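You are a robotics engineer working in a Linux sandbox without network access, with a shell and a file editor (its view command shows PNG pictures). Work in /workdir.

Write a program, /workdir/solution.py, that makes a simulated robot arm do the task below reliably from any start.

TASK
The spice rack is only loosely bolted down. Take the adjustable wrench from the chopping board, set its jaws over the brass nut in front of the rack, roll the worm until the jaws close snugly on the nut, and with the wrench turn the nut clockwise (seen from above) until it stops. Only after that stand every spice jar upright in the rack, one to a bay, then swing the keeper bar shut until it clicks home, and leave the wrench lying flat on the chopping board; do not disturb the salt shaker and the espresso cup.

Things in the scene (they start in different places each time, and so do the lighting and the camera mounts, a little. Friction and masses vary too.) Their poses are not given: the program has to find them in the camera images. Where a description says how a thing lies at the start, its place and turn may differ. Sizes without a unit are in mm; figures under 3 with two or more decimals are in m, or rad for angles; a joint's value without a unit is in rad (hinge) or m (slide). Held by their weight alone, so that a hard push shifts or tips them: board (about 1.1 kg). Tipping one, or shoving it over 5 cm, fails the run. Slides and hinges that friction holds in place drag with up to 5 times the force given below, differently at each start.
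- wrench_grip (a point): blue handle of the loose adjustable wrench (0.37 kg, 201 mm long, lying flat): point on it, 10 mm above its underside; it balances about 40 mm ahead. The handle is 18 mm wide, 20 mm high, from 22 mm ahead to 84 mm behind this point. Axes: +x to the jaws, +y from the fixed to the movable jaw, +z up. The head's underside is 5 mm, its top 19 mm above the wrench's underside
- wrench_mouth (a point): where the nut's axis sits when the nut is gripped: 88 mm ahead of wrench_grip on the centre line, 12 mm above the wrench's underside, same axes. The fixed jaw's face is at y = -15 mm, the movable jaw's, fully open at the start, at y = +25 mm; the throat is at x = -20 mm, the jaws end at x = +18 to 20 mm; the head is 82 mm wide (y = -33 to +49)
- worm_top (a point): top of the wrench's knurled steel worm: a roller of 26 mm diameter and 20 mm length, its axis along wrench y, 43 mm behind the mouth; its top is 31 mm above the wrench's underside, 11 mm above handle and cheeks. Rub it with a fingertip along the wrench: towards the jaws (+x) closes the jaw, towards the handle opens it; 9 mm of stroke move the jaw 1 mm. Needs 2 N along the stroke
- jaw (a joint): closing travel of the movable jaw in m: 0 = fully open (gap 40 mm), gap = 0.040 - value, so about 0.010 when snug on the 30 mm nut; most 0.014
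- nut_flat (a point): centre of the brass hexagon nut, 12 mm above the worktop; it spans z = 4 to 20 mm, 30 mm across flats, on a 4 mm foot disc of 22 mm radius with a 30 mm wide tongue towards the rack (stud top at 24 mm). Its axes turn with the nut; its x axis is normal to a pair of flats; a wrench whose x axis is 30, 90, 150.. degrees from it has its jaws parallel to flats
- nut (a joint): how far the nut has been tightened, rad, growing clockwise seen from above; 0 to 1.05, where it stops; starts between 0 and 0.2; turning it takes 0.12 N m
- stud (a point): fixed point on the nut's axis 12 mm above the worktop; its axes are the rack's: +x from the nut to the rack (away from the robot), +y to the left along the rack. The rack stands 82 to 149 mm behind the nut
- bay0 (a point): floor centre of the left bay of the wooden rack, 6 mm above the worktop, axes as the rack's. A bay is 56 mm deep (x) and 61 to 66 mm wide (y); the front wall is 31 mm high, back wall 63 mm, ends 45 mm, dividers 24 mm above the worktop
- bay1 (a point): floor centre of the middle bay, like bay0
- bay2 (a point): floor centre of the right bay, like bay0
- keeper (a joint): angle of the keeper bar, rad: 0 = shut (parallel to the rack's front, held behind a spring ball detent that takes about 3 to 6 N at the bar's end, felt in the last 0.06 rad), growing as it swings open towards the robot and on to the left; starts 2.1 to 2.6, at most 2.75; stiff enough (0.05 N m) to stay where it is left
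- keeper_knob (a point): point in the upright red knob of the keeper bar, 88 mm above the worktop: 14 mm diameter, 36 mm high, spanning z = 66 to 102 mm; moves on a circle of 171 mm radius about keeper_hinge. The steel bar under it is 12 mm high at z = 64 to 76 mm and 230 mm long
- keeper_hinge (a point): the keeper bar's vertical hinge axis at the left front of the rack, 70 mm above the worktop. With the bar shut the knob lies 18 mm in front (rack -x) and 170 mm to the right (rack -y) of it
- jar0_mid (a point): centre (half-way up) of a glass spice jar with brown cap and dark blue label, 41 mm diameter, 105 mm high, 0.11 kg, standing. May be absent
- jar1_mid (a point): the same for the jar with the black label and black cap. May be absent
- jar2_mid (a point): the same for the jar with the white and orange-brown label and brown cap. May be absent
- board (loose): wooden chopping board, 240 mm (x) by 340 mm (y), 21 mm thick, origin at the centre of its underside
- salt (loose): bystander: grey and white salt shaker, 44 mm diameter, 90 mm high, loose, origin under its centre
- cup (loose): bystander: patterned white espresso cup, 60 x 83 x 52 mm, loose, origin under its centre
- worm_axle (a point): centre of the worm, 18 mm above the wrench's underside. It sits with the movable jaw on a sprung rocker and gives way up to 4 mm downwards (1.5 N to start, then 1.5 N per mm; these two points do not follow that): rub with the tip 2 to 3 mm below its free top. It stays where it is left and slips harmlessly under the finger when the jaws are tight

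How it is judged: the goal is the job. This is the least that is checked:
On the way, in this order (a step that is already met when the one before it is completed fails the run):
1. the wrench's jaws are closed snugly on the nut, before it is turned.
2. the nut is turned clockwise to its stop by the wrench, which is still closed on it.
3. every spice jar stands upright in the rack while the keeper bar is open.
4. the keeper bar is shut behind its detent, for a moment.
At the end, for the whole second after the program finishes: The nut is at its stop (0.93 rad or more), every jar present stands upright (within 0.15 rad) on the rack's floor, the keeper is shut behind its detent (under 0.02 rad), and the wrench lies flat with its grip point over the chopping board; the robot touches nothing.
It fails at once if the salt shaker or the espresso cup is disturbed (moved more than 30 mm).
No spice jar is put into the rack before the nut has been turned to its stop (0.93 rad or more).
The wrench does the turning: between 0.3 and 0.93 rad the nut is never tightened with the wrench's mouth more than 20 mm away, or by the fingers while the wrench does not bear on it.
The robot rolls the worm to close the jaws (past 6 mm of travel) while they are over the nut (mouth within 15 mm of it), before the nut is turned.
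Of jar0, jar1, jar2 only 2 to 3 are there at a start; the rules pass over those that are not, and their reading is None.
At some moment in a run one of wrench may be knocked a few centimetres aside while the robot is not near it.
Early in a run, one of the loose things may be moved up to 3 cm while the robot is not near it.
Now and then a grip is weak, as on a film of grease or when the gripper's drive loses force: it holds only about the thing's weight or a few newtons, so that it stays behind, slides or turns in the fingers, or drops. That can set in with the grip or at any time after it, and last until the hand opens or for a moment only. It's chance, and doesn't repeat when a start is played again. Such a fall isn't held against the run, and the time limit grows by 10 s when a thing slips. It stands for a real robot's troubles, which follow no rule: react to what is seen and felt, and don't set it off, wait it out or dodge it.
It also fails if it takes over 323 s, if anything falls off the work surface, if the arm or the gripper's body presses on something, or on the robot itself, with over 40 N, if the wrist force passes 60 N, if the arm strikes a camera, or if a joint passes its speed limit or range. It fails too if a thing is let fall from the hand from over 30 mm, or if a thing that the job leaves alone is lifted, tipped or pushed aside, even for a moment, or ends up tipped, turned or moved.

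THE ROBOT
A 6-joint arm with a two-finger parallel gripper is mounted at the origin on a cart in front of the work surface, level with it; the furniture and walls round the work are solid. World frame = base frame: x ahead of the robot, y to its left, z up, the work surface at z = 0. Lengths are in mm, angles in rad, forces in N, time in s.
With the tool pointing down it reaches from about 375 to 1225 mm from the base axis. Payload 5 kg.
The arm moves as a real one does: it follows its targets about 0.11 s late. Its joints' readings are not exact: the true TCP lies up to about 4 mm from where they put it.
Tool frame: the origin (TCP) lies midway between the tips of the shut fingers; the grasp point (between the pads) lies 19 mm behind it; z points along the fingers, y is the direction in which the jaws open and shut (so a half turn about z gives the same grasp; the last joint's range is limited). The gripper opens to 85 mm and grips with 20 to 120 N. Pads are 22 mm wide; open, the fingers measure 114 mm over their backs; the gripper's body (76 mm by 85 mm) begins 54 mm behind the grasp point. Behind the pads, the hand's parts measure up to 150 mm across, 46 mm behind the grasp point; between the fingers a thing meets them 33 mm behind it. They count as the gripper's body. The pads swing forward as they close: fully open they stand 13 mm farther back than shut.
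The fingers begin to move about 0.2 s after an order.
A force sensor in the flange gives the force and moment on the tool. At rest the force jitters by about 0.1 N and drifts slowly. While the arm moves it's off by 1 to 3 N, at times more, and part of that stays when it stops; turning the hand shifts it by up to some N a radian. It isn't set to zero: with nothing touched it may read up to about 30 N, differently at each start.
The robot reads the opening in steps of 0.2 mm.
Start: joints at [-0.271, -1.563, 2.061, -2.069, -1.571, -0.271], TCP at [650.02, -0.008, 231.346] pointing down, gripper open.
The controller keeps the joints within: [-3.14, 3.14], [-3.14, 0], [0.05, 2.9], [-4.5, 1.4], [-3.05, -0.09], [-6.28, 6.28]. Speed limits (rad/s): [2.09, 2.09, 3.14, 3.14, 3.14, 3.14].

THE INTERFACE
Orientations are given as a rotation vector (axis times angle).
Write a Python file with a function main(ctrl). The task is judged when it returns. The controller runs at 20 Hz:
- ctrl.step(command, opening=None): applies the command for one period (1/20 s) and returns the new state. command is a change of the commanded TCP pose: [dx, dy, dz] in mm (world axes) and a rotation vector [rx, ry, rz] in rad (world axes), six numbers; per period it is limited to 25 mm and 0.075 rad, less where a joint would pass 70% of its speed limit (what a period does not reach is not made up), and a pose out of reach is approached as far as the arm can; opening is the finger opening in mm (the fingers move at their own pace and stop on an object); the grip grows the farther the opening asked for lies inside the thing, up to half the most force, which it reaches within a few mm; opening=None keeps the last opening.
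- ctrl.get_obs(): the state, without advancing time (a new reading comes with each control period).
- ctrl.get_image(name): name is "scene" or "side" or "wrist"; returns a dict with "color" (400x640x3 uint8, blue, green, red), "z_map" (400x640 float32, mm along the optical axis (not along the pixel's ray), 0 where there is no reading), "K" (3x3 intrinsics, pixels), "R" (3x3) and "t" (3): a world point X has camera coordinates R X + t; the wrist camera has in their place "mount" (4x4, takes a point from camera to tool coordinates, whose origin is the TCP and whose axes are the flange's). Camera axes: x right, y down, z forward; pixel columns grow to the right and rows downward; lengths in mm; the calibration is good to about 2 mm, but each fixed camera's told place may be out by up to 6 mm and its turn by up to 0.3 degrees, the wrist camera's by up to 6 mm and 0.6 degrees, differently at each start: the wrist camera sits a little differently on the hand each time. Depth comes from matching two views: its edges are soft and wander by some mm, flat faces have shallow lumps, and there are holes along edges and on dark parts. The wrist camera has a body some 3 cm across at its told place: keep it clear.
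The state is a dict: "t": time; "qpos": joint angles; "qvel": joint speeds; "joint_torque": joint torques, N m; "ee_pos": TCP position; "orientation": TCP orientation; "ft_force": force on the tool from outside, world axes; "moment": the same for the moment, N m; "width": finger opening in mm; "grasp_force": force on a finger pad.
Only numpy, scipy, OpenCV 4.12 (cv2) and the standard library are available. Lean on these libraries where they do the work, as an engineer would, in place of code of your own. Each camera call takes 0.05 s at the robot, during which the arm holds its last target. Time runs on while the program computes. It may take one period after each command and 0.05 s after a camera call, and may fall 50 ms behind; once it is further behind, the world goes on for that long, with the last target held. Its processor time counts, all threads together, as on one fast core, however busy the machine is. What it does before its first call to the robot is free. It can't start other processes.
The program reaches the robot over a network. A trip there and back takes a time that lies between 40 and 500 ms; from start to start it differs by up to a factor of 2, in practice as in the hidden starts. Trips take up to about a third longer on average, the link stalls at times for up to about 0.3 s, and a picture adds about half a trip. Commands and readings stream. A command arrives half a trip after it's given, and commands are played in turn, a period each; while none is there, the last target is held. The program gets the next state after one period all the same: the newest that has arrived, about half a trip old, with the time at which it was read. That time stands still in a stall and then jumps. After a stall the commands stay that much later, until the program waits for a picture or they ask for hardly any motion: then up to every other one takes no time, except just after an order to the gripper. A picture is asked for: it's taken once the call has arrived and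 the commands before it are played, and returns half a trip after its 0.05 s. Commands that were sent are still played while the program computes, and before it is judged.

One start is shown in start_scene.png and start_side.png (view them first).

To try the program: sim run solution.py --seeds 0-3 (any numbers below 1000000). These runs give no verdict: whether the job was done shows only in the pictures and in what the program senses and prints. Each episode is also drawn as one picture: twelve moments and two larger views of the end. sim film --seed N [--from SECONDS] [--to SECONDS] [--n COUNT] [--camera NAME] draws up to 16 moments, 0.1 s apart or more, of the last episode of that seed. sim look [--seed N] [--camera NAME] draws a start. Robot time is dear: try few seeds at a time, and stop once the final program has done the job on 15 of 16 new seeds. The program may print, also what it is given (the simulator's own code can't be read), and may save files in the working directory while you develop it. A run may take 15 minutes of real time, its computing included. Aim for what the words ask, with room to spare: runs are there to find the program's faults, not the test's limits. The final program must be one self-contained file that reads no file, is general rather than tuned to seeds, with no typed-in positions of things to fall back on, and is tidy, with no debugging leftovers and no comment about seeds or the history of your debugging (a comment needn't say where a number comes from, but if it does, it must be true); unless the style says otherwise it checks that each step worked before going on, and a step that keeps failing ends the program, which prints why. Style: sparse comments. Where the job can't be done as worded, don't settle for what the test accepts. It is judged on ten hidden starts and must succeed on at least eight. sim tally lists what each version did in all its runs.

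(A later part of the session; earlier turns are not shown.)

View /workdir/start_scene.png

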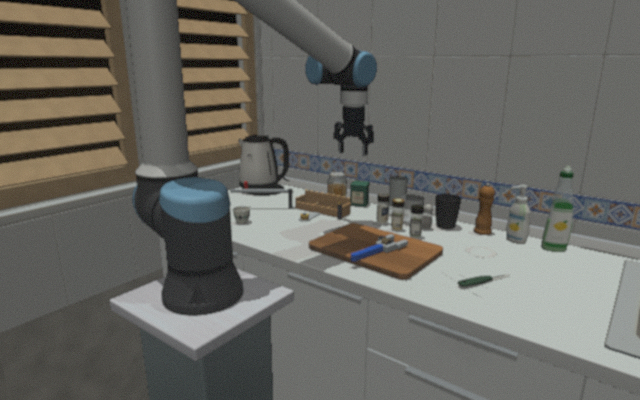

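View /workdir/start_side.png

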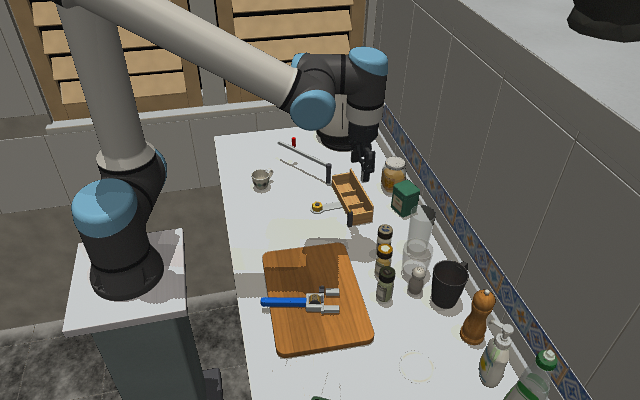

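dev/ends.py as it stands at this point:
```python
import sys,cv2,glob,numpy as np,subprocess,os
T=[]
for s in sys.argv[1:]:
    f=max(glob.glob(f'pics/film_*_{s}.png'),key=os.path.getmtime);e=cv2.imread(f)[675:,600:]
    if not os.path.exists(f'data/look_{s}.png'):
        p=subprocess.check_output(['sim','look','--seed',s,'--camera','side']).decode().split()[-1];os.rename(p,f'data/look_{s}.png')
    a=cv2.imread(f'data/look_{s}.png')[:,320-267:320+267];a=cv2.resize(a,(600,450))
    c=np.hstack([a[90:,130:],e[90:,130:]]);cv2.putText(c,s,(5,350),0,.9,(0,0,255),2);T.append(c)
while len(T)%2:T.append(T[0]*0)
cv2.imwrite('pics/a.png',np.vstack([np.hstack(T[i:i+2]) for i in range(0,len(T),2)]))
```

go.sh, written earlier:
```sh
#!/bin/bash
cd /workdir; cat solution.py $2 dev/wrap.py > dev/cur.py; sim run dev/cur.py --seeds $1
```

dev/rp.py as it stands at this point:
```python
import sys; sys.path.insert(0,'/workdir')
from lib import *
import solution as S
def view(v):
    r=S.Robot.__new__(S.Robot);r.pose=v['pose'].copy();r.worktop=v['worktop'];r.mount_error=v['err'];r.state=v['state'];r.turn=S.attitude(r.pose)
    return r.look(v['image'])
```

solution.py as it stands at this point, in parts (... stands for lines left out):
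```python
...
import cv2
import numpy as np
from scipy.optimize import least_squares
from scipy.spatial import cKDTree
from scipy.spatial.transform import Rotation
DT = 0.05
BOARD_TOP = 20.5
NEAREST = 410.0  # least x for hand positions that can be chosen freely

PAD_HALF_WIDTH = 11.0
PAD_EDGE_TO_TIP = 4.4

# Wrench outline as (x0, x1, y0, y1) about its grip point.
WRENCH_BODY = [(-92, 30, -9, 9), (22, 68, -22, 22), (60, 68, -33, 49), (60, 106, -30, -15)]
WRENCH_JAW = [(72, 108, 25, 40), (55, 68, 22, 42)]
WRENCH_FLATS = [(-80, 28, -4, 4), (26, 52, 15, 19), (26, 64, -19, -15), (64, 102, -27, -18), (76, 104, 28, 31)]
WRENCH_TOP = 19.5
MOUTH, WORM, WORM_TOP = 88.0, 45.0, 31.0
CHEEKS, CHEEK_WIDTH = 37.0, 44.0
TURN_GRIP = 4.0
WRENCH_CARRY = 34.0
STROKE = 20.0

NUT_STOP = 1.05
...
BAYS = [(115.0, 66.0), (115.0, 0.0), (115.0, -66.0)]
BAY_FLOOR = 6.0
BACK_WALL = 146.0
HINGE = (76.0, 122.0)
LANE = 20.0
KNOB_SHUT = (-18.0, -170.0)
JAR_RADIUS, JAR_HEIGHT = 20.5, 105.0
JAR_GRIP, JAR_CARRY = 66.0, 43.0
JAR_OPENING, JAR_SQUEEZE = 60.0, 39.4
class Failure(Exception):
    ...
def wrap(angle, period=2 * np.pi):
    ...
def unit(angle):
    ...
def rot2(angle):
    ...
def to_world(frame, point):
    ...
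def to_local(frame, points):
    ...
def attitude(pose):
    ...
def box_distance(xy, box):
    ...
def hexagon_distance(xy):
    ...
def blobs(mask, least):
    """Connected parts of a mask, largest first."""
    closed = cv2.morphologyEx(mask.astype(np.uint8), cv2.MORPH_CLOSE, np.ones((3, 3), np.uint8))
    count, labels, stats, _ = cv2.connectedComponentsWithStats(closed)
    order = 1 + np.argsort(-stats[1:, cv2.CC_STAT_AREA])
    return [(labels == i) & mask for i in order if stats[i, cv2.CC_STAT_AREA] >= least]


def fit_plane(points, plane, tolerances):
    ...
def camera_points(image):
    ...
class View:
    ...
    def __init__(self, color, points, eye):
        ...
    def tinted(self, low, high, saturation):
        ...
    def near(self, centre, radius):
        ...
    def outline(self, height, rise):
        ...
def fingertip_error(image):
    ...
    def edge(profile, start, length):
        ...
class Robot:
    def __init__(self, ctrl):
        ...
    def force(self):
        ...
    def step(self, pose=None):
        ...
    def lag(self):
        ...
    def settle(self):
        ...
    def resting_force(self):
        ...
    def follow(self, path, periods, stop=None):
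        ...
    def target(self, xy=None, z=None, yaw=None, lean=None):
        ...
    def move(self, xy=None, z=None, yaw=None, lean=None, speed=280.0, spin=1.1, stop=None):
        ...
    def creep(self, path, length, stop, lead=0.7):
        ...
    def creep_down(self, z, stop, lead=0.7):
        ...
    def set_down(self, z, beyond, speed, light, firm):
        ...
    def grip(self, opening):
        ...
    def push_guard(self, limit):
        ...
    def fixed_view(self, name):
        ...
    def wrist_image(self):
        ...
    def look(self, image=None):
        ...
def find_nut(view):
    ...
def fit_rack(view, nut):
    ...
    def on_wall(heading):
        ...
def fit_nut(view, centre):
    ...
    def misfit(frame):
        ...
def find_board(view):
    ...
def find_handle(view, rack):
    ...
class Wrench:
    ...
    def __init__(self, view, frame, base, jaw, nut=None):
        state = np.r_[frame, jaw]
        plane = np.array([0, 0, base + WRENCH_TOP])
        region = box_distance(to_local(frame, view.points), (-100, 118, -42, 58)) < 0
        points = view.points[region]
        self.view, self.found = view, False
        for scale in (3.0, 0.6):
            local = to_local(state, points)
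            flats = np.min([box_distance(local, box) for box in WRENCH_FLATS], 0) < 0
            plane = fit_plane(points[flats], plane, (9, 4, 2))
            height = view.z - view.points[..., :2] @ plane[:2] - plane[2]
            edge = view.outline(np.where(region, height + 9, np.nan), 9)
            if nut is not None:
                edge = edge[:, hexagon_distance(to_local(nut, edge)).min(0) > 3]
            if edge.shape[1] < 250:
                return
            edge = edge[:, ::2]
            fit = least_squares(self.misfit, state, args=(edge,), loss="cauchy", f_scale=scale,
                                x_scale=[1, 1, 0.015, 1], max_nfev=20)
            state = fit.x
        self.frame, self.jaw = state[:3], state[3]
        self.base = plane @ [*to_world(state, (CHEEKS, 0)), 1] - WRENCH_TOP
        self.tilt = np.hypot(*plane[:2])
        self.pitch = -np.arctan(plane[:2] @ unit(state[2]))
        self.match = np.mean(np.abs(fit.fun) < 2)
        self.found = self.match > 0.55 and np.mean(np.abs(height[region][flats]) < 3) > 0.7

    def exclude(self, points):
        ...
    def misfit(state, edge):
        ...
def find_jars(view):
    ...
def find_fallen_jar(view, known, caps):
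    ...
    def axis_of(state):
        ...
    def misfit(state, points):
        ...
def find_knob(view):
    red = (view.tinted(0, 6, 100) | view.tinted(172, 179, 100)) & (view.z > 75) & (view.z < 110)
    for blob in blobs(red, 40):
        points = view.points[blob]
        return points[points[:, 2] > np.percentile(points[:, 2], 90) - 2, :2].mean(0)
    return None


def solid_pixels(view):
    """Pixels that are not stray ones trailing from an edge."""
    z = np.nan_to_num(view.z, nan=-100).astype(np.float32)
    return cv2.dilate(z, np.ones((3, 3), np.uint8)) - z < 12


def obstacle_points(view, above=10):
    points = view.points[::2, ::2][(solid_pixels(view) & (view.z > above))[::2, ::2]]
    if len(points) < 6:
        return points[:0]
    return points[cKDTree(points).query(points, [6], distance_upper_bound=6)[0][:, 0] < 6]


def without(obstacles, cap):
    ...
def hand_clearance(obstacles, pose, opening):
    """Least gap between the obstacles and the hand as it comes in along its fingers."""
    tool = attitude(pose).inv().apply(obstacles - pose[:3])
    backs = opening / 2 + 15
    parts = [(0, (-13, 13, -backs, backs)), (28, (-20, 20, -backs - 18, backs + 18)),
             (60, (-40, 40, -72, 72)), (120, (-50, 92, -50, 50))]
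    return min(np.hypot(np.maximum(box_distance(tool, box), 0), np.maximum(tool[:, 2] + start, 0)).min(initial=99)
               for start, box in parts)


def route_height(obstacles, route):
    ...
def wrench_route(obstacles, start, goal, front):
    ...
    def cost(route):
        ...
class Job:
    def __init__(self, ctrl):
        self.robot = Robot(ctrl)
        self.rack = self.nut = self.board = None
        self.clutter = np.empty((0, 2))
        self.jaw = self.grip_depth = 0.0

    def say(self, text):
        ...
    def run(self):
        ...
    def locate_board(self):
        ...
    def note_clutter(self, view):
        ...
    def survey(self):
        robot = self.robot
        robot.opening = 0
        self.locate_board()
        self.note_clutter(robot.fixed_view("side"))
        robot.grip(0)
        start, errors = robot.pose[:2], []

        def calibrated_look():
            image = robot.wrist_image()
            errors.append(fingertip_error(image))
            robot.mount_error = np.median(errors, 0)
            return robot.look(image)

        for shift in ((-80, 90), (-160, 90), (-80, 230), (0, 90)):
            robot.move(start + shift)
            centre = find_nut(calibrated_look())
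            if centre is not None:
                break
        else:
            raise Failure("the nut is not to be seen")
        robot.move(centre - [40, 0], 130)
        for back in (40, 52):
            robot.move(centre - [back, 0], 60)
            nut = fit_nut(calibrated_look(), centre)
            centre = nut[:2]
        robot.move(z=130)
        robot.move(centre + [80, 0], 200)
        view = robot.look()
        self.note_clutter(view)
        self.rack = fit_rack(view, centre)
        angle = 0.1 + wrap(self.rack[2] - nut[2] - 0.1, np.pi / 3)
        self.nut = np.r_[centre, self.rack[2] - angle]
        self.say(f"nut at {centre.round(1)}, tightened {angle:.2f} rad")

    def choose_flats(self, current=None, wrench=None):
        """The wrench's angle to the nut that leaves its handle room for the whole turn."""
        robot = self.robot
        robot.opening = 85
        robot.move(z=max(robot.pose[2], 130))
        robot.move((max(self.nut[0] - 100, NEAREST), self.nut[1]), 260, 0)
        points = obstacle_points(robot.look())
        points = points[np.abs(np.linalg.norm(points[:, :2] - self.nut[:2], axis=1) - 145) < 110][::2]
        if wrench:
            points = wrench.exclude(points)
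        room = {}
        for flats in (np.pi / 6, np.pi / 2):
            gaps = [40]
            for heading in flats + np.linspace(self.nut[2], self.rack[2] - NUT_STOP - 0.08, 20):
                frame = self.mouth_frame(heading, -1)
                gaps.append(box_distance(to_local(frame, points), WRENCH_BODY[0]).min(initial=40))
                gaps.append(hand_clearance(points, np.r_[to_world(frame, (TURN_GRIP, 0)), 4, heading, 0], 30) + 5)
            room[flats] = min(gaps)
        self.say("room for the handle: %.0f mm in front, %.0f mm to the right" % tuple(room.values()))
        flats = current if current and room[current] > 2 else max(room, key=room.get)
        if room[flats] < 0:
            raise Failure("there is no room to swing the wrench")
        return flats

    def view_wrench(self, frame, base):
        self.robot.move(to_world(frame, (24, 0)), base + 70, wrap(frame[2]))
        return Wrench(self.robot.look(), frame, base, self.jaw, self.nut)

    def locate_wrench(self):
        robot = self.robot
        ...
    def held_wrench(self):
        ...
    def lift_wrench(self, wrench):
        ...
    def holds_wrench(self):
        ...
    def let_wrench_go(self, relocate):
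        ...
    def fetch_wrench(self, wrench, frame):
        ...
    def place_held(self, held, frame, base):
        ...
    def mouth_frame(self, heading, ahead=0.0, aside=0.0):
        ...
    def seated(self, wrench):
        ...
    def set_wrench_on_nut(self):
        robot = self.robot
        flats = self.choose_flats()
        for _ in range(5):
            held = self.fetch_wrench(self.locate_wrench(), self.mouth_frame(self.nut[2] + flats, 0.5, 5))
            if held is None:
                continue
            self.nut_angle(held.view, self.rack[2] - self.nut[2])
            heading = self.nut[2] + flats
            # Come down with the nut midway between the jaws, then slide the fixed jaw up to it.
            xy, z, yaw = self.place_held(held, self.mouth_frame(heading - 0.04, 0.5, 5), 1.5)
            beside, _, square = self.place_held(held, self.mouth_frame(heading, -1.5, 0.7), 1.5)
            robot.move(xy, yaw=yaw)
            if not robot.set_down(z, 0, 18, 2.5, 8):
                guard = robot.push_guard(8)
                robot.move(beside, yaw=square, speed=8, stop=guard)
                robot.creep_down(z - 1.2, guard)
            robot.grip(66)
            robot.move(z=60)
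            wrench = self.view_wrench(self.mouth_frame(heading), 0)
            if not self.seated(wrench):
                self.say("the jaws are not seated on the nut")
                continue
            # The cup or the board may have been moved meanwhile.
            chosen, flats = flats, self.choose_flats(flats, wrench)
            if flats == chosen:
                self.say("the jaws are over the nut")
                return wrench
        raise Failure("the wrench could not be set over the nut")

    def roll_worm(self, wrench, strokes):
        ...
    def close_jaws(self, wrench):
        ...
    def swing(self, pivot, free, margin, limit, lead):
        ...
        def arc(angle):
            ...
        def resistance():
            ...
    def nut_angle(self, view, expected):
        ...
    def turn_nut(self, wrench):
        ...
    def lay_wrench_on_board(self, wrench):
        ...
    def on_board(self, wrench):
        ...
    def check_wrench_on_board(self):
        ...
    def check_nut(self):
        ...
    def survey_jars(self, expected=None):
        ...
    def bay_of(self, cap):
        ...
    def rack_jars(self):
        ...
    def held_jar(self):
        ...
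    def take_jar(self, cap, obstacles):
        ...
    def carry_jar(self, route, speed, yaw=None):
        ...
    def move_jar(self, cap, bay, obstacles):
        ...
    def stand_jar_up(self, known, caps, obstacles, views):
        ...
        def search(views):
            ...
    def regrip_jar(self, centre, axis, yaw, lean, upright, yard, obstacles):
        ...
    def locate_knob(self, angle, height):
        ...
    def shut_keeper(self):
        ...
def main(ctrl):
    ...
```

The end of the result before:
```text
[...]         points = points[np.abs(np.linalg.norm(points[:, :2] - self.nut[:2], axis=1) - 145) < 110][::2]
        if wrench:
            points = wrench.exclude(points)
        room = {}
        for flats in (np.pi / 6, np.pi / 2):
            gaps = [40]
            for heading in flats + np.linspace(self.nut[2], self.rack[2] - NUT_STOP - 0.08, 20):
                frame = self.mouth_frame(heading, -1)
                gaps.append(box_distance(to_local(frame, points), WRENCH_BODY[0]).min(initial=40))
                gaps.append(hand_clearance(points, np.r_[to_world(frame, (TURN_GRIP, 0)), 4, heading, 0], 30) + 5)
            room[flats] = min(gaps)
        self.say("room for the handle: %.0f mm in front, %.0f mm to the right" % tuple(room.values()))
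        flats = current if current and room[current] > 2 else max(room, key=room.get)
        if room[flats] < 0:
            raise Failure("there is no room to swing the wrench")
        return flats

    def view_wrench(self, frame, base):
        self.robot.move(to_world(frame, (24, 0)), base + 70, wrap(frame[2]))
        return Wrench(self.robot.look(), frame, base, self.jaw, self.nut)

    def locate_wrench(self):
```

```bash
cd /workdir; python3 - <<'E'
s=open('solution.py').read()
def rep(a,b):
    global s
    assert s.count(a)==1,(s.count(a),a);s=s.replace(a,b)
def sec(a,b,new):
    global s
    i=s.index(a);j=s.index(b,i);s=s[:i]+new+s[j:]
rep('''to the nut that leaves its handle room for the whole turn."""''','''to the nut that leaves its handle room for the whole turn, and that room."""''')
rep("        return flats\n","        return flats, room[flats]\n")
rep("        flats = self.choose_flats()\n","        flats, room = self.choose_flats()\n")
sec("            if not self.seated(wrench):","        raise Failure(\"the wrench could not be set over",'''            if self.seated(wrench) and room < 35:
                # The cup or the board may have been moved meanwhile.
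                chosen = flats
                flats, room = self.choose_flats(chosen, wrench)
                if flats != chosen:
                    continue
                robot.opening = 70
                robot.move(to_world(wrench.frame, (24, 0)), 130, wrap(wrench.frame[2]))
                wrench = self.view_wrench(wrench.frame, 0)
            if self.seated(wrench):
                self.say("the jaws are over the nut")
                return wrench
            self.say("the jaws are not seated on the nut")
''')
rep("count, labels, stats, _ =","_, labels, stats, _ =")
rep('''        self.match = np.mean(np.abs(fit.fun) < 2)
        self.found = self.match > 0.55 and''','''        self.found = np.mean(np.abs(fit.fun) < 2) > 0.55 and''')
rep("WRENCH_FLATS = [","WRENCH_TOP_FACES = [(-80, 28, -4, 4), (26, 52, 15, 19), (26, 64, -19, -15), (64, 102, -27, -18), (76, 104, 28, 31)]\n#X[")
sec("#X[","WRENCH_TOP = ","")
rep("for box in WRENCH_FLATS]","for box in WRENCH_TOP_FACES]")
rep("            flats = np.min(","            faces = np.min(")
rep("points[flats]","points[faces]")
rep("height[region][flats]","height[region][faces]")
open('solution.py','w').write(s)
E
sed -i 's/ match %.2f//; s/,self.match//' dev/wrap.py; sed -n 18,30p solution.py; python3 -c "import solution"; md5sum solution.py; time sim run solution.py --seeds 100-107
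```

```text

# Wrench outline as (x0, x1, y0, y1) about its grip point.
WRENCH_BODY = [(-92, 30, -9, 9), (22, 68, -22, 22), (60, 68, -33, 49), (60, 106, -30, -15)]
WRENCH_JAW = [(72, 108, 25, 40), (55, 68, 22, 42)]
WRENCH_TOP_FACES = [(-80, 28, -4, 4), (26, 52, 15, 19), (26, 64, -19, -15), (64, 102, -27, -18), (76, 104, 28, 31)]
WRENCH_TOP = 19.5
MOUTH, WORM, WORM_TOP = 88.0, 45.0, 31.0
CHEEKS, CHEEK_WIDTH = 37.0, 44.0
TURN_GRIP = 4.0
WRENCH_CARRY = 34.0
STROKE = 20.0

NUT_STOP = 1.05
26dab25ecd1d8f23a3b616a67134b06b  solution.py
seed 100: ran (199.53 s, 0.28 s of it while the program computed)
  peaks (forces smoothed over 0.04 s; joint_speed as a share of its limit): {'wrist_N': 23.05, 'joint_speed': 0.43}
  printed:
       8.0 s  nut at [522.3 214.3], tightened 0.08 rad
       9.8 s  room for the handle: -2 mm in front, 40 mm to the right
      35.5 s  the jaws are over the nut
      52.7 s  jaw travel 11.2 mm
      63.7 s  nut turned to 1.05 rad, stop felt: True
      79.8 s  the wrench lies on the board
      83.4 s  nut at 1.05 rad
      93.6 s  0 of 3 jars in the rack
     118.4 s  1 of 3 jars in the rack
     142.4 s  2 of 3 jars in the rack
     163.2 s  3 of 3 jars in the rack
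     191.7 s  keeper at 0.000 rad, stop felt: True
     198.1 s  done
seed 101: ran (157.97 s, 0.57 s of it while the program computed)
  peaks (forces smoothed over 0.04 s; joint_speed as a share of its limit): {'wrist_N': 23.48, 'joint_speed': 0.42}
  printed:
       7.4 s  nut at [570.3 153. ], tightened 0.09 rad
       9.1 s  room for the handle: 40 mm in front, 40 mm to the right
      30.8 s  the jaws are over the nut
      46.6 s  jaw travel 11.1 mm
      57.4 s  nut turned to 1.05 rad, stop felt: True
      72.6 s  the wrench lies on the board
      75.8 s  nut at 1.05 rad
      84.8 s  0 of 2 jars in the rack
     106.3 s  1 of 2 jars in the rack
     125.6 s  2 of 2 jars in the rack
     150.8 s  keeper at 0.000 rad, stop felt: True
     156.5 s  done
seed 102: ran (162.82 s, 0.64 s of it while the program computed)
  peaks (forces smoothed over 0.04 s; joint_speed as a share of its limit): {'wrist_N': 22.09, 'joint_speed': 0.5}
  printed:
       7.4 s  nut at [551.2 176.7], tightened 0.02 rad
       9.0 s  room for the handle: 12 mm in front, 5 mm to the right
      32.4 s  room for the handle: 12 mm in front, 5 mm to the right
      34.2 s  the jaws are over the nut
      50.2 s  jaw travel 10.8 mm
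      62.0 s  nut turned to 1.05 rad, stop felt: True
      76.8 s  the wrench lies on the board
      79.8 s  nut at 1.06 rad
      87.6 s  0 of 2 jars in the rack
     110.4 s  1 of 2 jars in the rack
     130.5 s  2 of 2 jars in the rack
     155.6 s  keeper at -0.003 rad, stop felt: True
     161.4 s  done
seed 103: ran (9.81 s, 0.1 s of it while the program computed)
  peaks (forces smoothed over 0.04 s; joint_speed as a share of its limit): {'wrist_N': 3.06, 'joint_speed': 0.28}
  printed:
       6.6 s  nut at [577.   73.3], tightened 0.01 rad
       8.2 s  room for the handle: -5 mm in front, -9 mm to the right
       8.2 s  stopped: there is no room to swing the wrench
seed 104: ran (186.61 s, 0.7 s of it while the program computed)
  peaks (forces smoothed over 0.04 s; joint_speed as a share of its limit): {'wrist_N': 22.7, 'joint_speed': 0.5}
  printed:
       7.4 s  nut at [544.7 170.4], tightened 0.14 rad
       9.1 s  room for the handle: 40 mm in front, 40 mm to the right
      32.1 s  the jaws are over the nut
      47.2 s  jaw travel 10.6 mm
      58.4 s  nut turned to 1.05 rad, stop felt: True
      73.9 s  the wrench lies on the board
      77.2 s  nut at 1.05 rad
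      85.9 s  0 of 3 jars in the rack
     109.1 s  1 of 3 jars in the rack
     131.5 s  2 of 3 jars in the rack
     152.4 s  3 of 3 jars in the rack
     179.2 s  keeper at 0.001 rad, stop felt: True
     185.2 s  done
seed 105: ran (183.31 s, 0.37 s of it while the program computed)
  peaks (forces smoothed over 0.04 s; joint_speed as a share of its limit): {'wrist_N': 21.5, 'joint_speed': 0.42}
  printed:
       7.1 s  nut at [575.4 103.3], tightened 0.08 rad
       8.8 s  room for the handle: 40 mm in front, 26 mm to the right
      31.7 s  the jaws are over the nut
      47.4 s  jaw travel 10.9 mm
      58.8 s  nut turned to 1.06 rad, stop felt: True
      73.5 s  the wrench lies on the board
      76.7 s  nut at 1.06 rad
      84.8 s  0 of 3 jars in the rack
     107.3 s  1 of 3 jars in the rack
     133.2 s  2 of 3 jars in the rack
     151.7 s  3 of 3 jars in the rack
     176.0 s  keeper at 0.007 rad, stop felt: True
     181.9 s  done
seed 106: ran (189.06 s, 0.35 s of it while the program computed)
  peaks (forces smoothed over 0.04 s; joint_speed as a share of its limit): {'wrist_N': 20.57, 'joint_speed': 0.42}
  printed:
       7.3 s  nut at [580.4  92.2], tightened 0.09 rad
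       9.0 s  room for the handle: 40 mm in front, 40 mm to the right
      31.4 s  the jaws are over the nut
      46.7 s  jaw travel 10.4 mm
      57.6 s  nut turned to 1.05 rad, stop felt: True
      72.2 s  the wrench lies on the board
      75.3 s  nut at 1.06 rad
      83.7 s  0 of 3 jars in the rack
     105.6 s  1 of 3 jars in the rack
     128.3 s  2 of 3 jars in the rack
     134.2 s  the jar has slipped
     140.3 s  2 of 3 jars in the rack
     158.5 s  3 of 3 jars in the rack
     182.1 s  keeper at 0.004 rad, stop felt: True
     187.6 s  done
seed 107: ran (196.52 s, 0.22 s of it while the program computed)
  peaks (forces smoothed over 0.04 s; joint_speed as a share of its limit): {'wrist_N': 22.38, 'joint_speed': 0.43}
  printed:
       7.4 s  nut at [514.8 133. ], tightened 0.02 rad
       9.1 s  room for the handle: 40 mm in front, 40 mm to the right
      27.3 s  the jaws are not seated on the nut
      45.0 s  the jaws are over the nut
      60.5 s  jaw travel 10.9 mm
      72.7 s  nut turned to 1.06 rad, stop felt: True
      87.8 s  the wrench lies on the board
      91.0 s  nut at 1.05 rad
      99.3 s  0 of 3 jars in the rack
     122.3 s  1 of 3 jars in the rack
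     145.3 s  2 of 3 jars in the rack
     164.4 s  3 of 3 jars in the rack
     189.4 s  keeper at 0.004 rad, stop felt: True
     195.1 s  done
seed 100 drawn, picture: /workdir/pics/film_98_100.png
seed 101 drawn, picture: /workdir/pics/film_98_101.png
seed 102 drawn, picture: /workdir/pics/film_98_102.png
seed 103 drawn, picture: /workdir/pics/film_98_103.png
seed 104 drawn, picture: /workdir/pics/film_98_104.png
seed 105 drawn, picture: /workdir/pics/film_98_105.png
seed 106 drawn, picture: /workdir/pics/film_98_106.png
seed 107 drawn, picture: /workdir/pics/film_98_107.png
8 run

real	16m2.641s
user	0m0.036s
sys	0m0.016s
```

```bash
cd /workdir; python3 dev/ends.py 100 101 102 103 104 105 106 107; sim film --seed 107 --from 17 --to 28 --n 12 --camera wrist; sim film --seed 103 --from 7.5 --to 8.5 --n 2 --camera wrist
```

View /workdir/pics/a.png

```text
picture: /workdir/pics/part_4_107.png
picture: /workdir/pics/part_5_103.png
```

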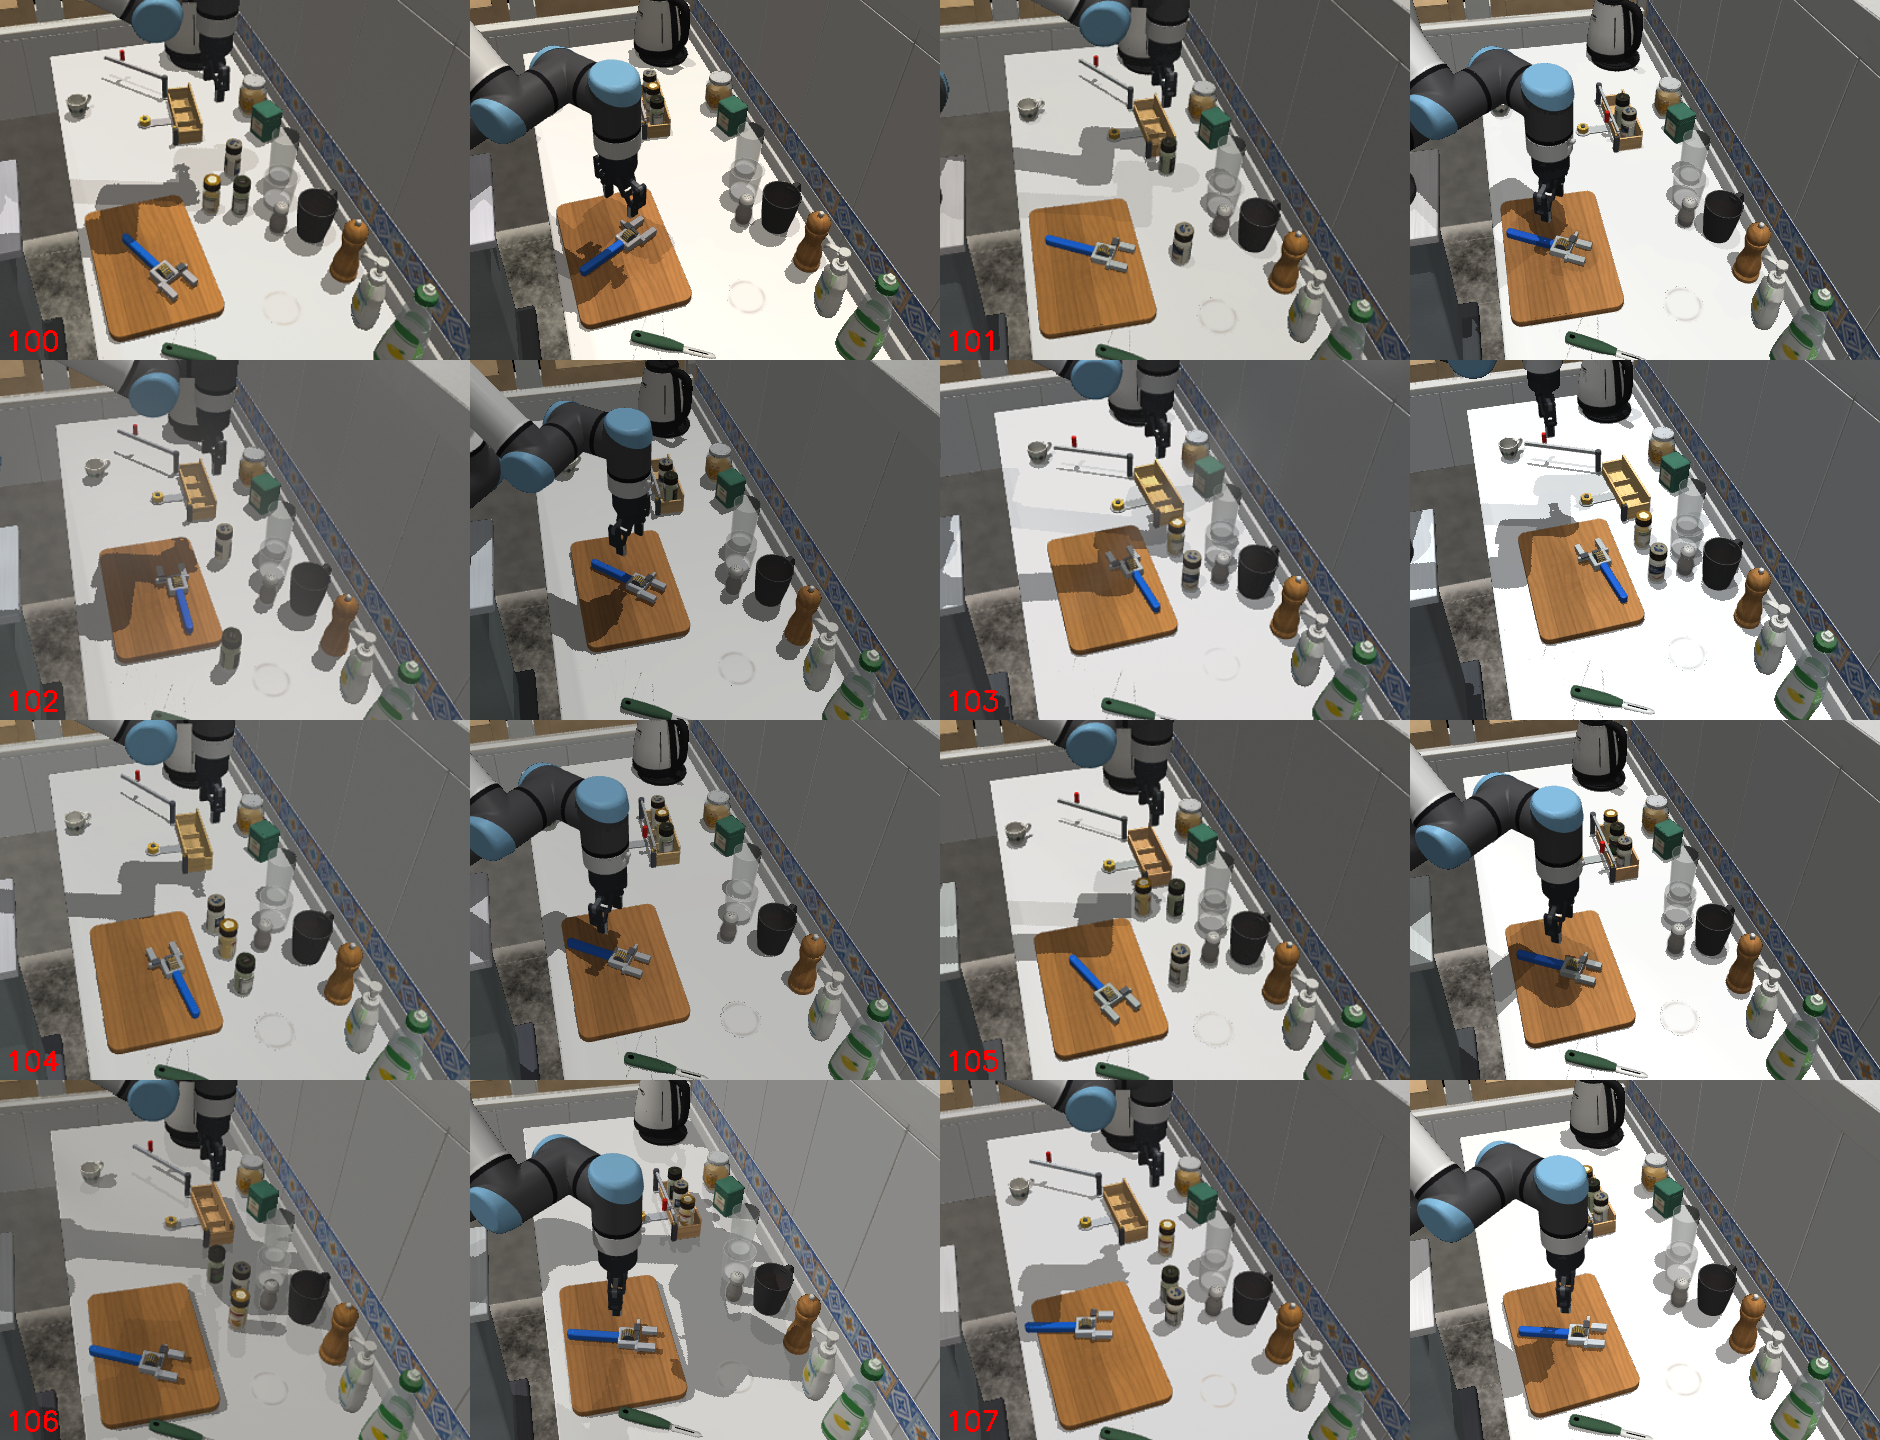

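View /workdir/pics/part_4_107.png

View /workdir/pics/part_5_103.png

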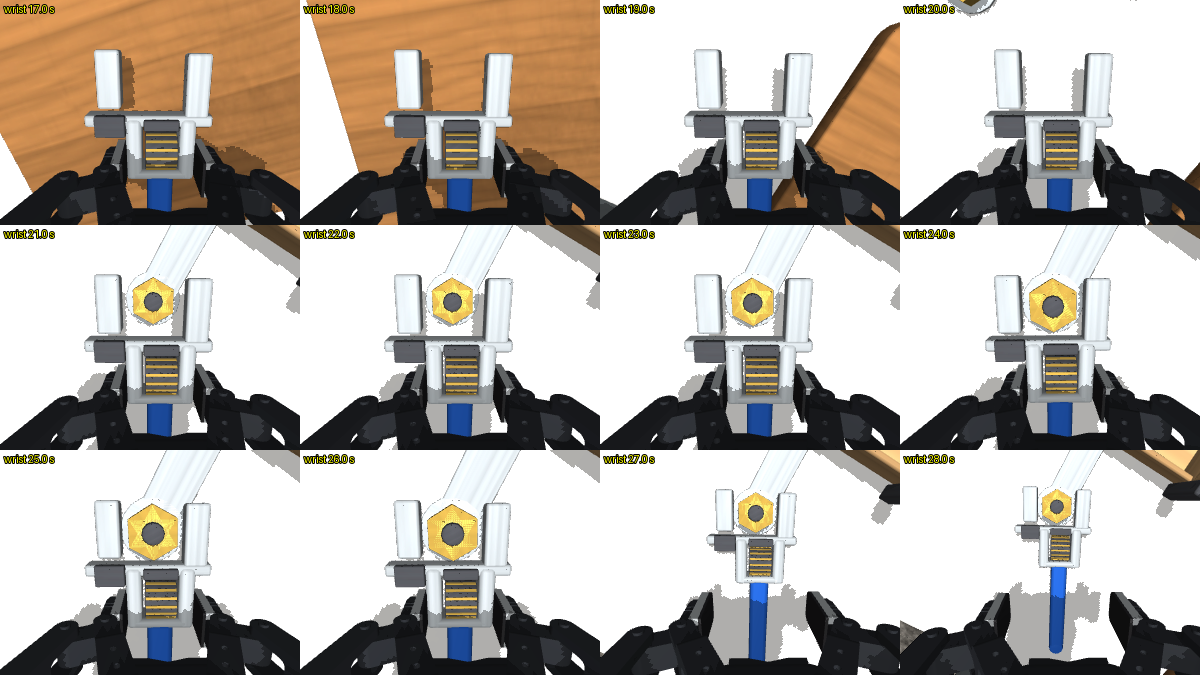

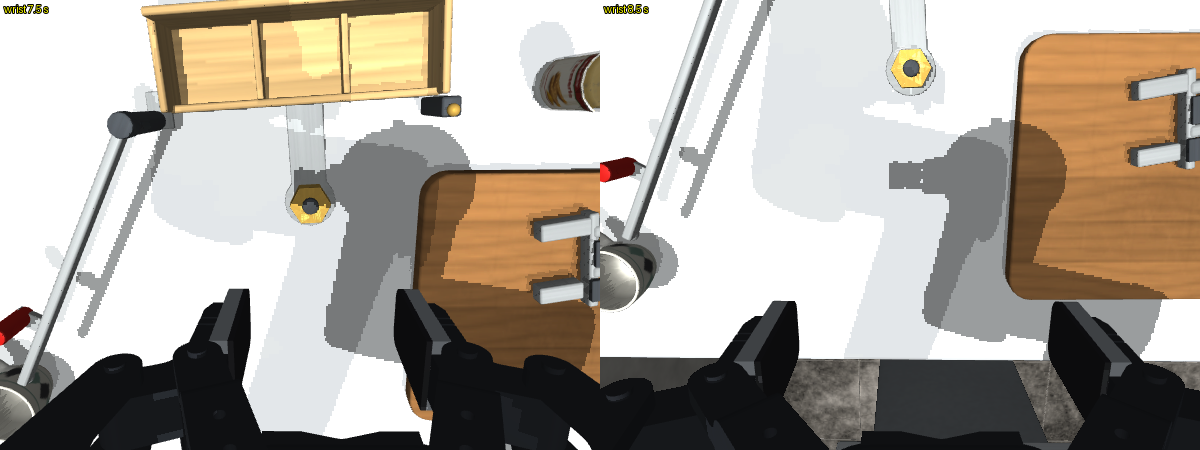

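```bash
cd /workdir; python3 - <<'E'
s=open('solution.py').read()
def rep(a,b):
    global s
    assert s.count(a)==1,(s.count(a),a);s=s.replace(a,b)
def sec(a,b,new):
    global s
    i=s.index(a);j=s.index(b,i);s=s[:i]+new+s[j:]
rep("def solid_pixels(view):","def solid_pixels(view, window=3):")
rep("return cv2.dilate(z, np.ones((3, 3), np.uint8))","return cv2.dilate(z, np.ones((window, window), np.uint8))")
rep("def obstacle_points(view, above=10):","def obstacle_points(view, above=10, window=3):")
rep("(solid_pixels(view) & (view.z > above))","(solid_pixels(view, window) & (view.z > above))")
rep("(60, (-40, 40, -72, 72)), (120,","(58, (-22, 22, -72, 72)), (68, (-40, 40, -46, 46)), (120,")
rep("self.rack = self.nut = self.board = None","self.rack = self.rack_points = self.nut = self.board = None")
rep("        self.rack = fit_rack(view, centre)\n","""        self.rack = fit_rack(view, centre)
        points = obstacle_points(view, window=9)
        self.rack_points = points[box_distance(to_local(self.rack, points), (55, 150, -115, 140)) < 0]
""")
sec("        points = obstacle_points(robot.look())\n","    def view_wrench",'''        points = np.vstack([obstacle_points(robot.look(), window=9), self.rack_points])
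        points = points[np.abs(np.linalg.norm(points[:, :2] - self.nut[:2], axis=1) - 145) < 110][::2]
        if wrench:
            points = wrench.exclude(points)
        low = points[points[:, 2] < WRENCH_CARRY + WRENCH_TOP + 5]  # the handle passes under the keeper bar
        front, right, left = np.pi / 6, np.pi / 2, -np.pi / 6
        room = {}
        for flats in (front, right, left):
            gaps = [40]
            for heading in flats + np.linspace(self.nut[2], self.rack[2] - NUT_STOP - 0.08, 20):
                frame = self.mouth_frame(heading, -1)
                gaps.append(box_distance(to_local(frame, low), WRENCH_BODY[0]).min(initial=40))
                hand = hand_clearance(points, np.r_[to_world(frame, (TURN_GRIP, 0)), 4, heading, 0], 30)
                gaps.append(hand if hand > 0 else -10)
            room[flats] = min(gaps)
        self.say("room for the turn: {:.0f} mm in front, {:.0f} mm right, {:.0f} mm left".format(*room.values()))
        flats = current if current and room[current] > 2 else max(front, right, key=room.get)
        if flats != current and room[flats] < min(4, room[left]):
            flats = left
        if room[flats] < 0:
            raise Failure("there is no room to swing the wrench")
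        return flats, room[flats]

''')
rep("        if flats != current and room[flats] < min(4, room[left]):","        if room[flats] < min(2, room[left]):")
rep('''            if not robot.set_down(z, 0, 18, 2.5, 8):
                guard''','''            touched = robot.set_down(z, 0, 18, 2.5, 8)
            if robot.pose[2] < z + 3:
                robot.move(z=robot.pose[2] + (1 if touched else 0))
                guard''')
open('solution.py','w').write(s)
E
awk 'length>120' solution.py
cat > dev/x_part.py <<'E'

def _run(self):
    self.survey()
    wrench = self.close_jaws(self.set_wrench_on_nut())
    self.lay_wrench_on_board(self.turn_nut(wrench))
    self.check_nut()
Job.run=_run
E
time dev/go.sh 103,39,107,102 dev/x_part.py | grep -v '^ *W '
```

```text
seed 103: ran (47.17 s, 0.6 s of it while the program computed)
  peaks (forces smoothed over 0.04 s; joint_speed as a share of its limit): {'wrist_N': 17.47, 'joint_speed': 0.44}
  printed:
       6.6 s  nut at [577.   73.3], tightened 0.01 rad
       8.2 s  room for the turn: -5 mm in front, -10 mm right, 9 mm left
      15.7 s  the wrench has slipped
      45.2 s  room for the turn: -10 mm in front, -10 mm right, -10 mm left
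      45.2 s  stopped: there is no room to swing the wrench
    /workdir/data/r_24397983.pkl
seed 39: ran (81.23 s, 0.29 s of it while the program computed)
  peaks (forces smoothed over 0.04 s; joint_speed as a share of its limit): {'wrist_N': 24.43, 'joint_speed': 0.38}
  printed:
       6.8 s  nut at [498.8 150.7], tightened 0.10 rad
       8.4 s  room for the turn: -1 mm in front, 7 mm right, -9 mm left
      33.9 s  room for the turn: 2 mm in front, 8 mm right, -9 mm left
      36.5 s  the jaws are over the nut
      51.7 s  jaw travel 10.2 mm
      62.7 s  nut turned to 1.06 rad, stop felt: True
      76.7 s  the wrench lies on the board
      79.5 s  nut at 1.06 rad
      79.5 s  done
    /workdir/data/r_24465933.pkl
seed 107: ran (90.41 s, 0.42 s of it while the program computed)
  peaks (forces smoothed over 0.04 s; joint_speed as a share of its limit): {'wrist_N': 23.69, 'joint_speed': 0.32}
  printed:
       7.4 s  nut at [514.8 133. ], tightened 0.02 rad
       9.1 s  room for the turn: 40 mm in front, 0 mm right, 7 mm left
      30.5 s  the jaws are over the nut
      47.3 s  jaw travel 10.7 mm
      59.5 s  nut turned to 1.06 rad, stop felt: True
      64.8 s  the wrench has slipped
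      85.6 s  the wrench lies on the board
      88.7 s  nut at 1.05 rad
      88.7 s  done
    /workdir/data/r_24488418.pkl
seed 102: ran (80.29 s, 0.27 s of it while the program computed)
  peaks (forces smoothed over 0.04 s; joint_speed as a share of its limit): {'wrist_N': 26.1, 'joint_speed': 0.5}
  printed:
       7.2 s  nut at [551.2 177.1], tightened 0.02 rad
       8.8 s  room for the turn: 12 mm in front, 1 mm right, 9 mm left
      32.0 s  room for the turn: 11 mm in front, 1 mm right, 9 mm left
      33.8 s  the jaws are over the nut
      49.5 s  jaw travel 10.8 mm
      60.9 s  nut turned to 1.06 rad, stop felt: True
      75.5 s  the wrench lies on the board
      78.6 s  nut at 1.06 rad
      78.6 s  done
    /workdir/data/r_24465907.pkl
seed 39 drawn, picture: /workdir/pics/film_102_39.png
seed 102 drawn, picture: /workdir/pics/film_102_102.png
seed 103 drawn, picture: /workdir/pics/film_102_103.png
seed 107 drawn, picture: /workdir/pics/film_102_107.png
4 run

real	4m12.897s
user	0m0.079s
sys	0m0.026s
```

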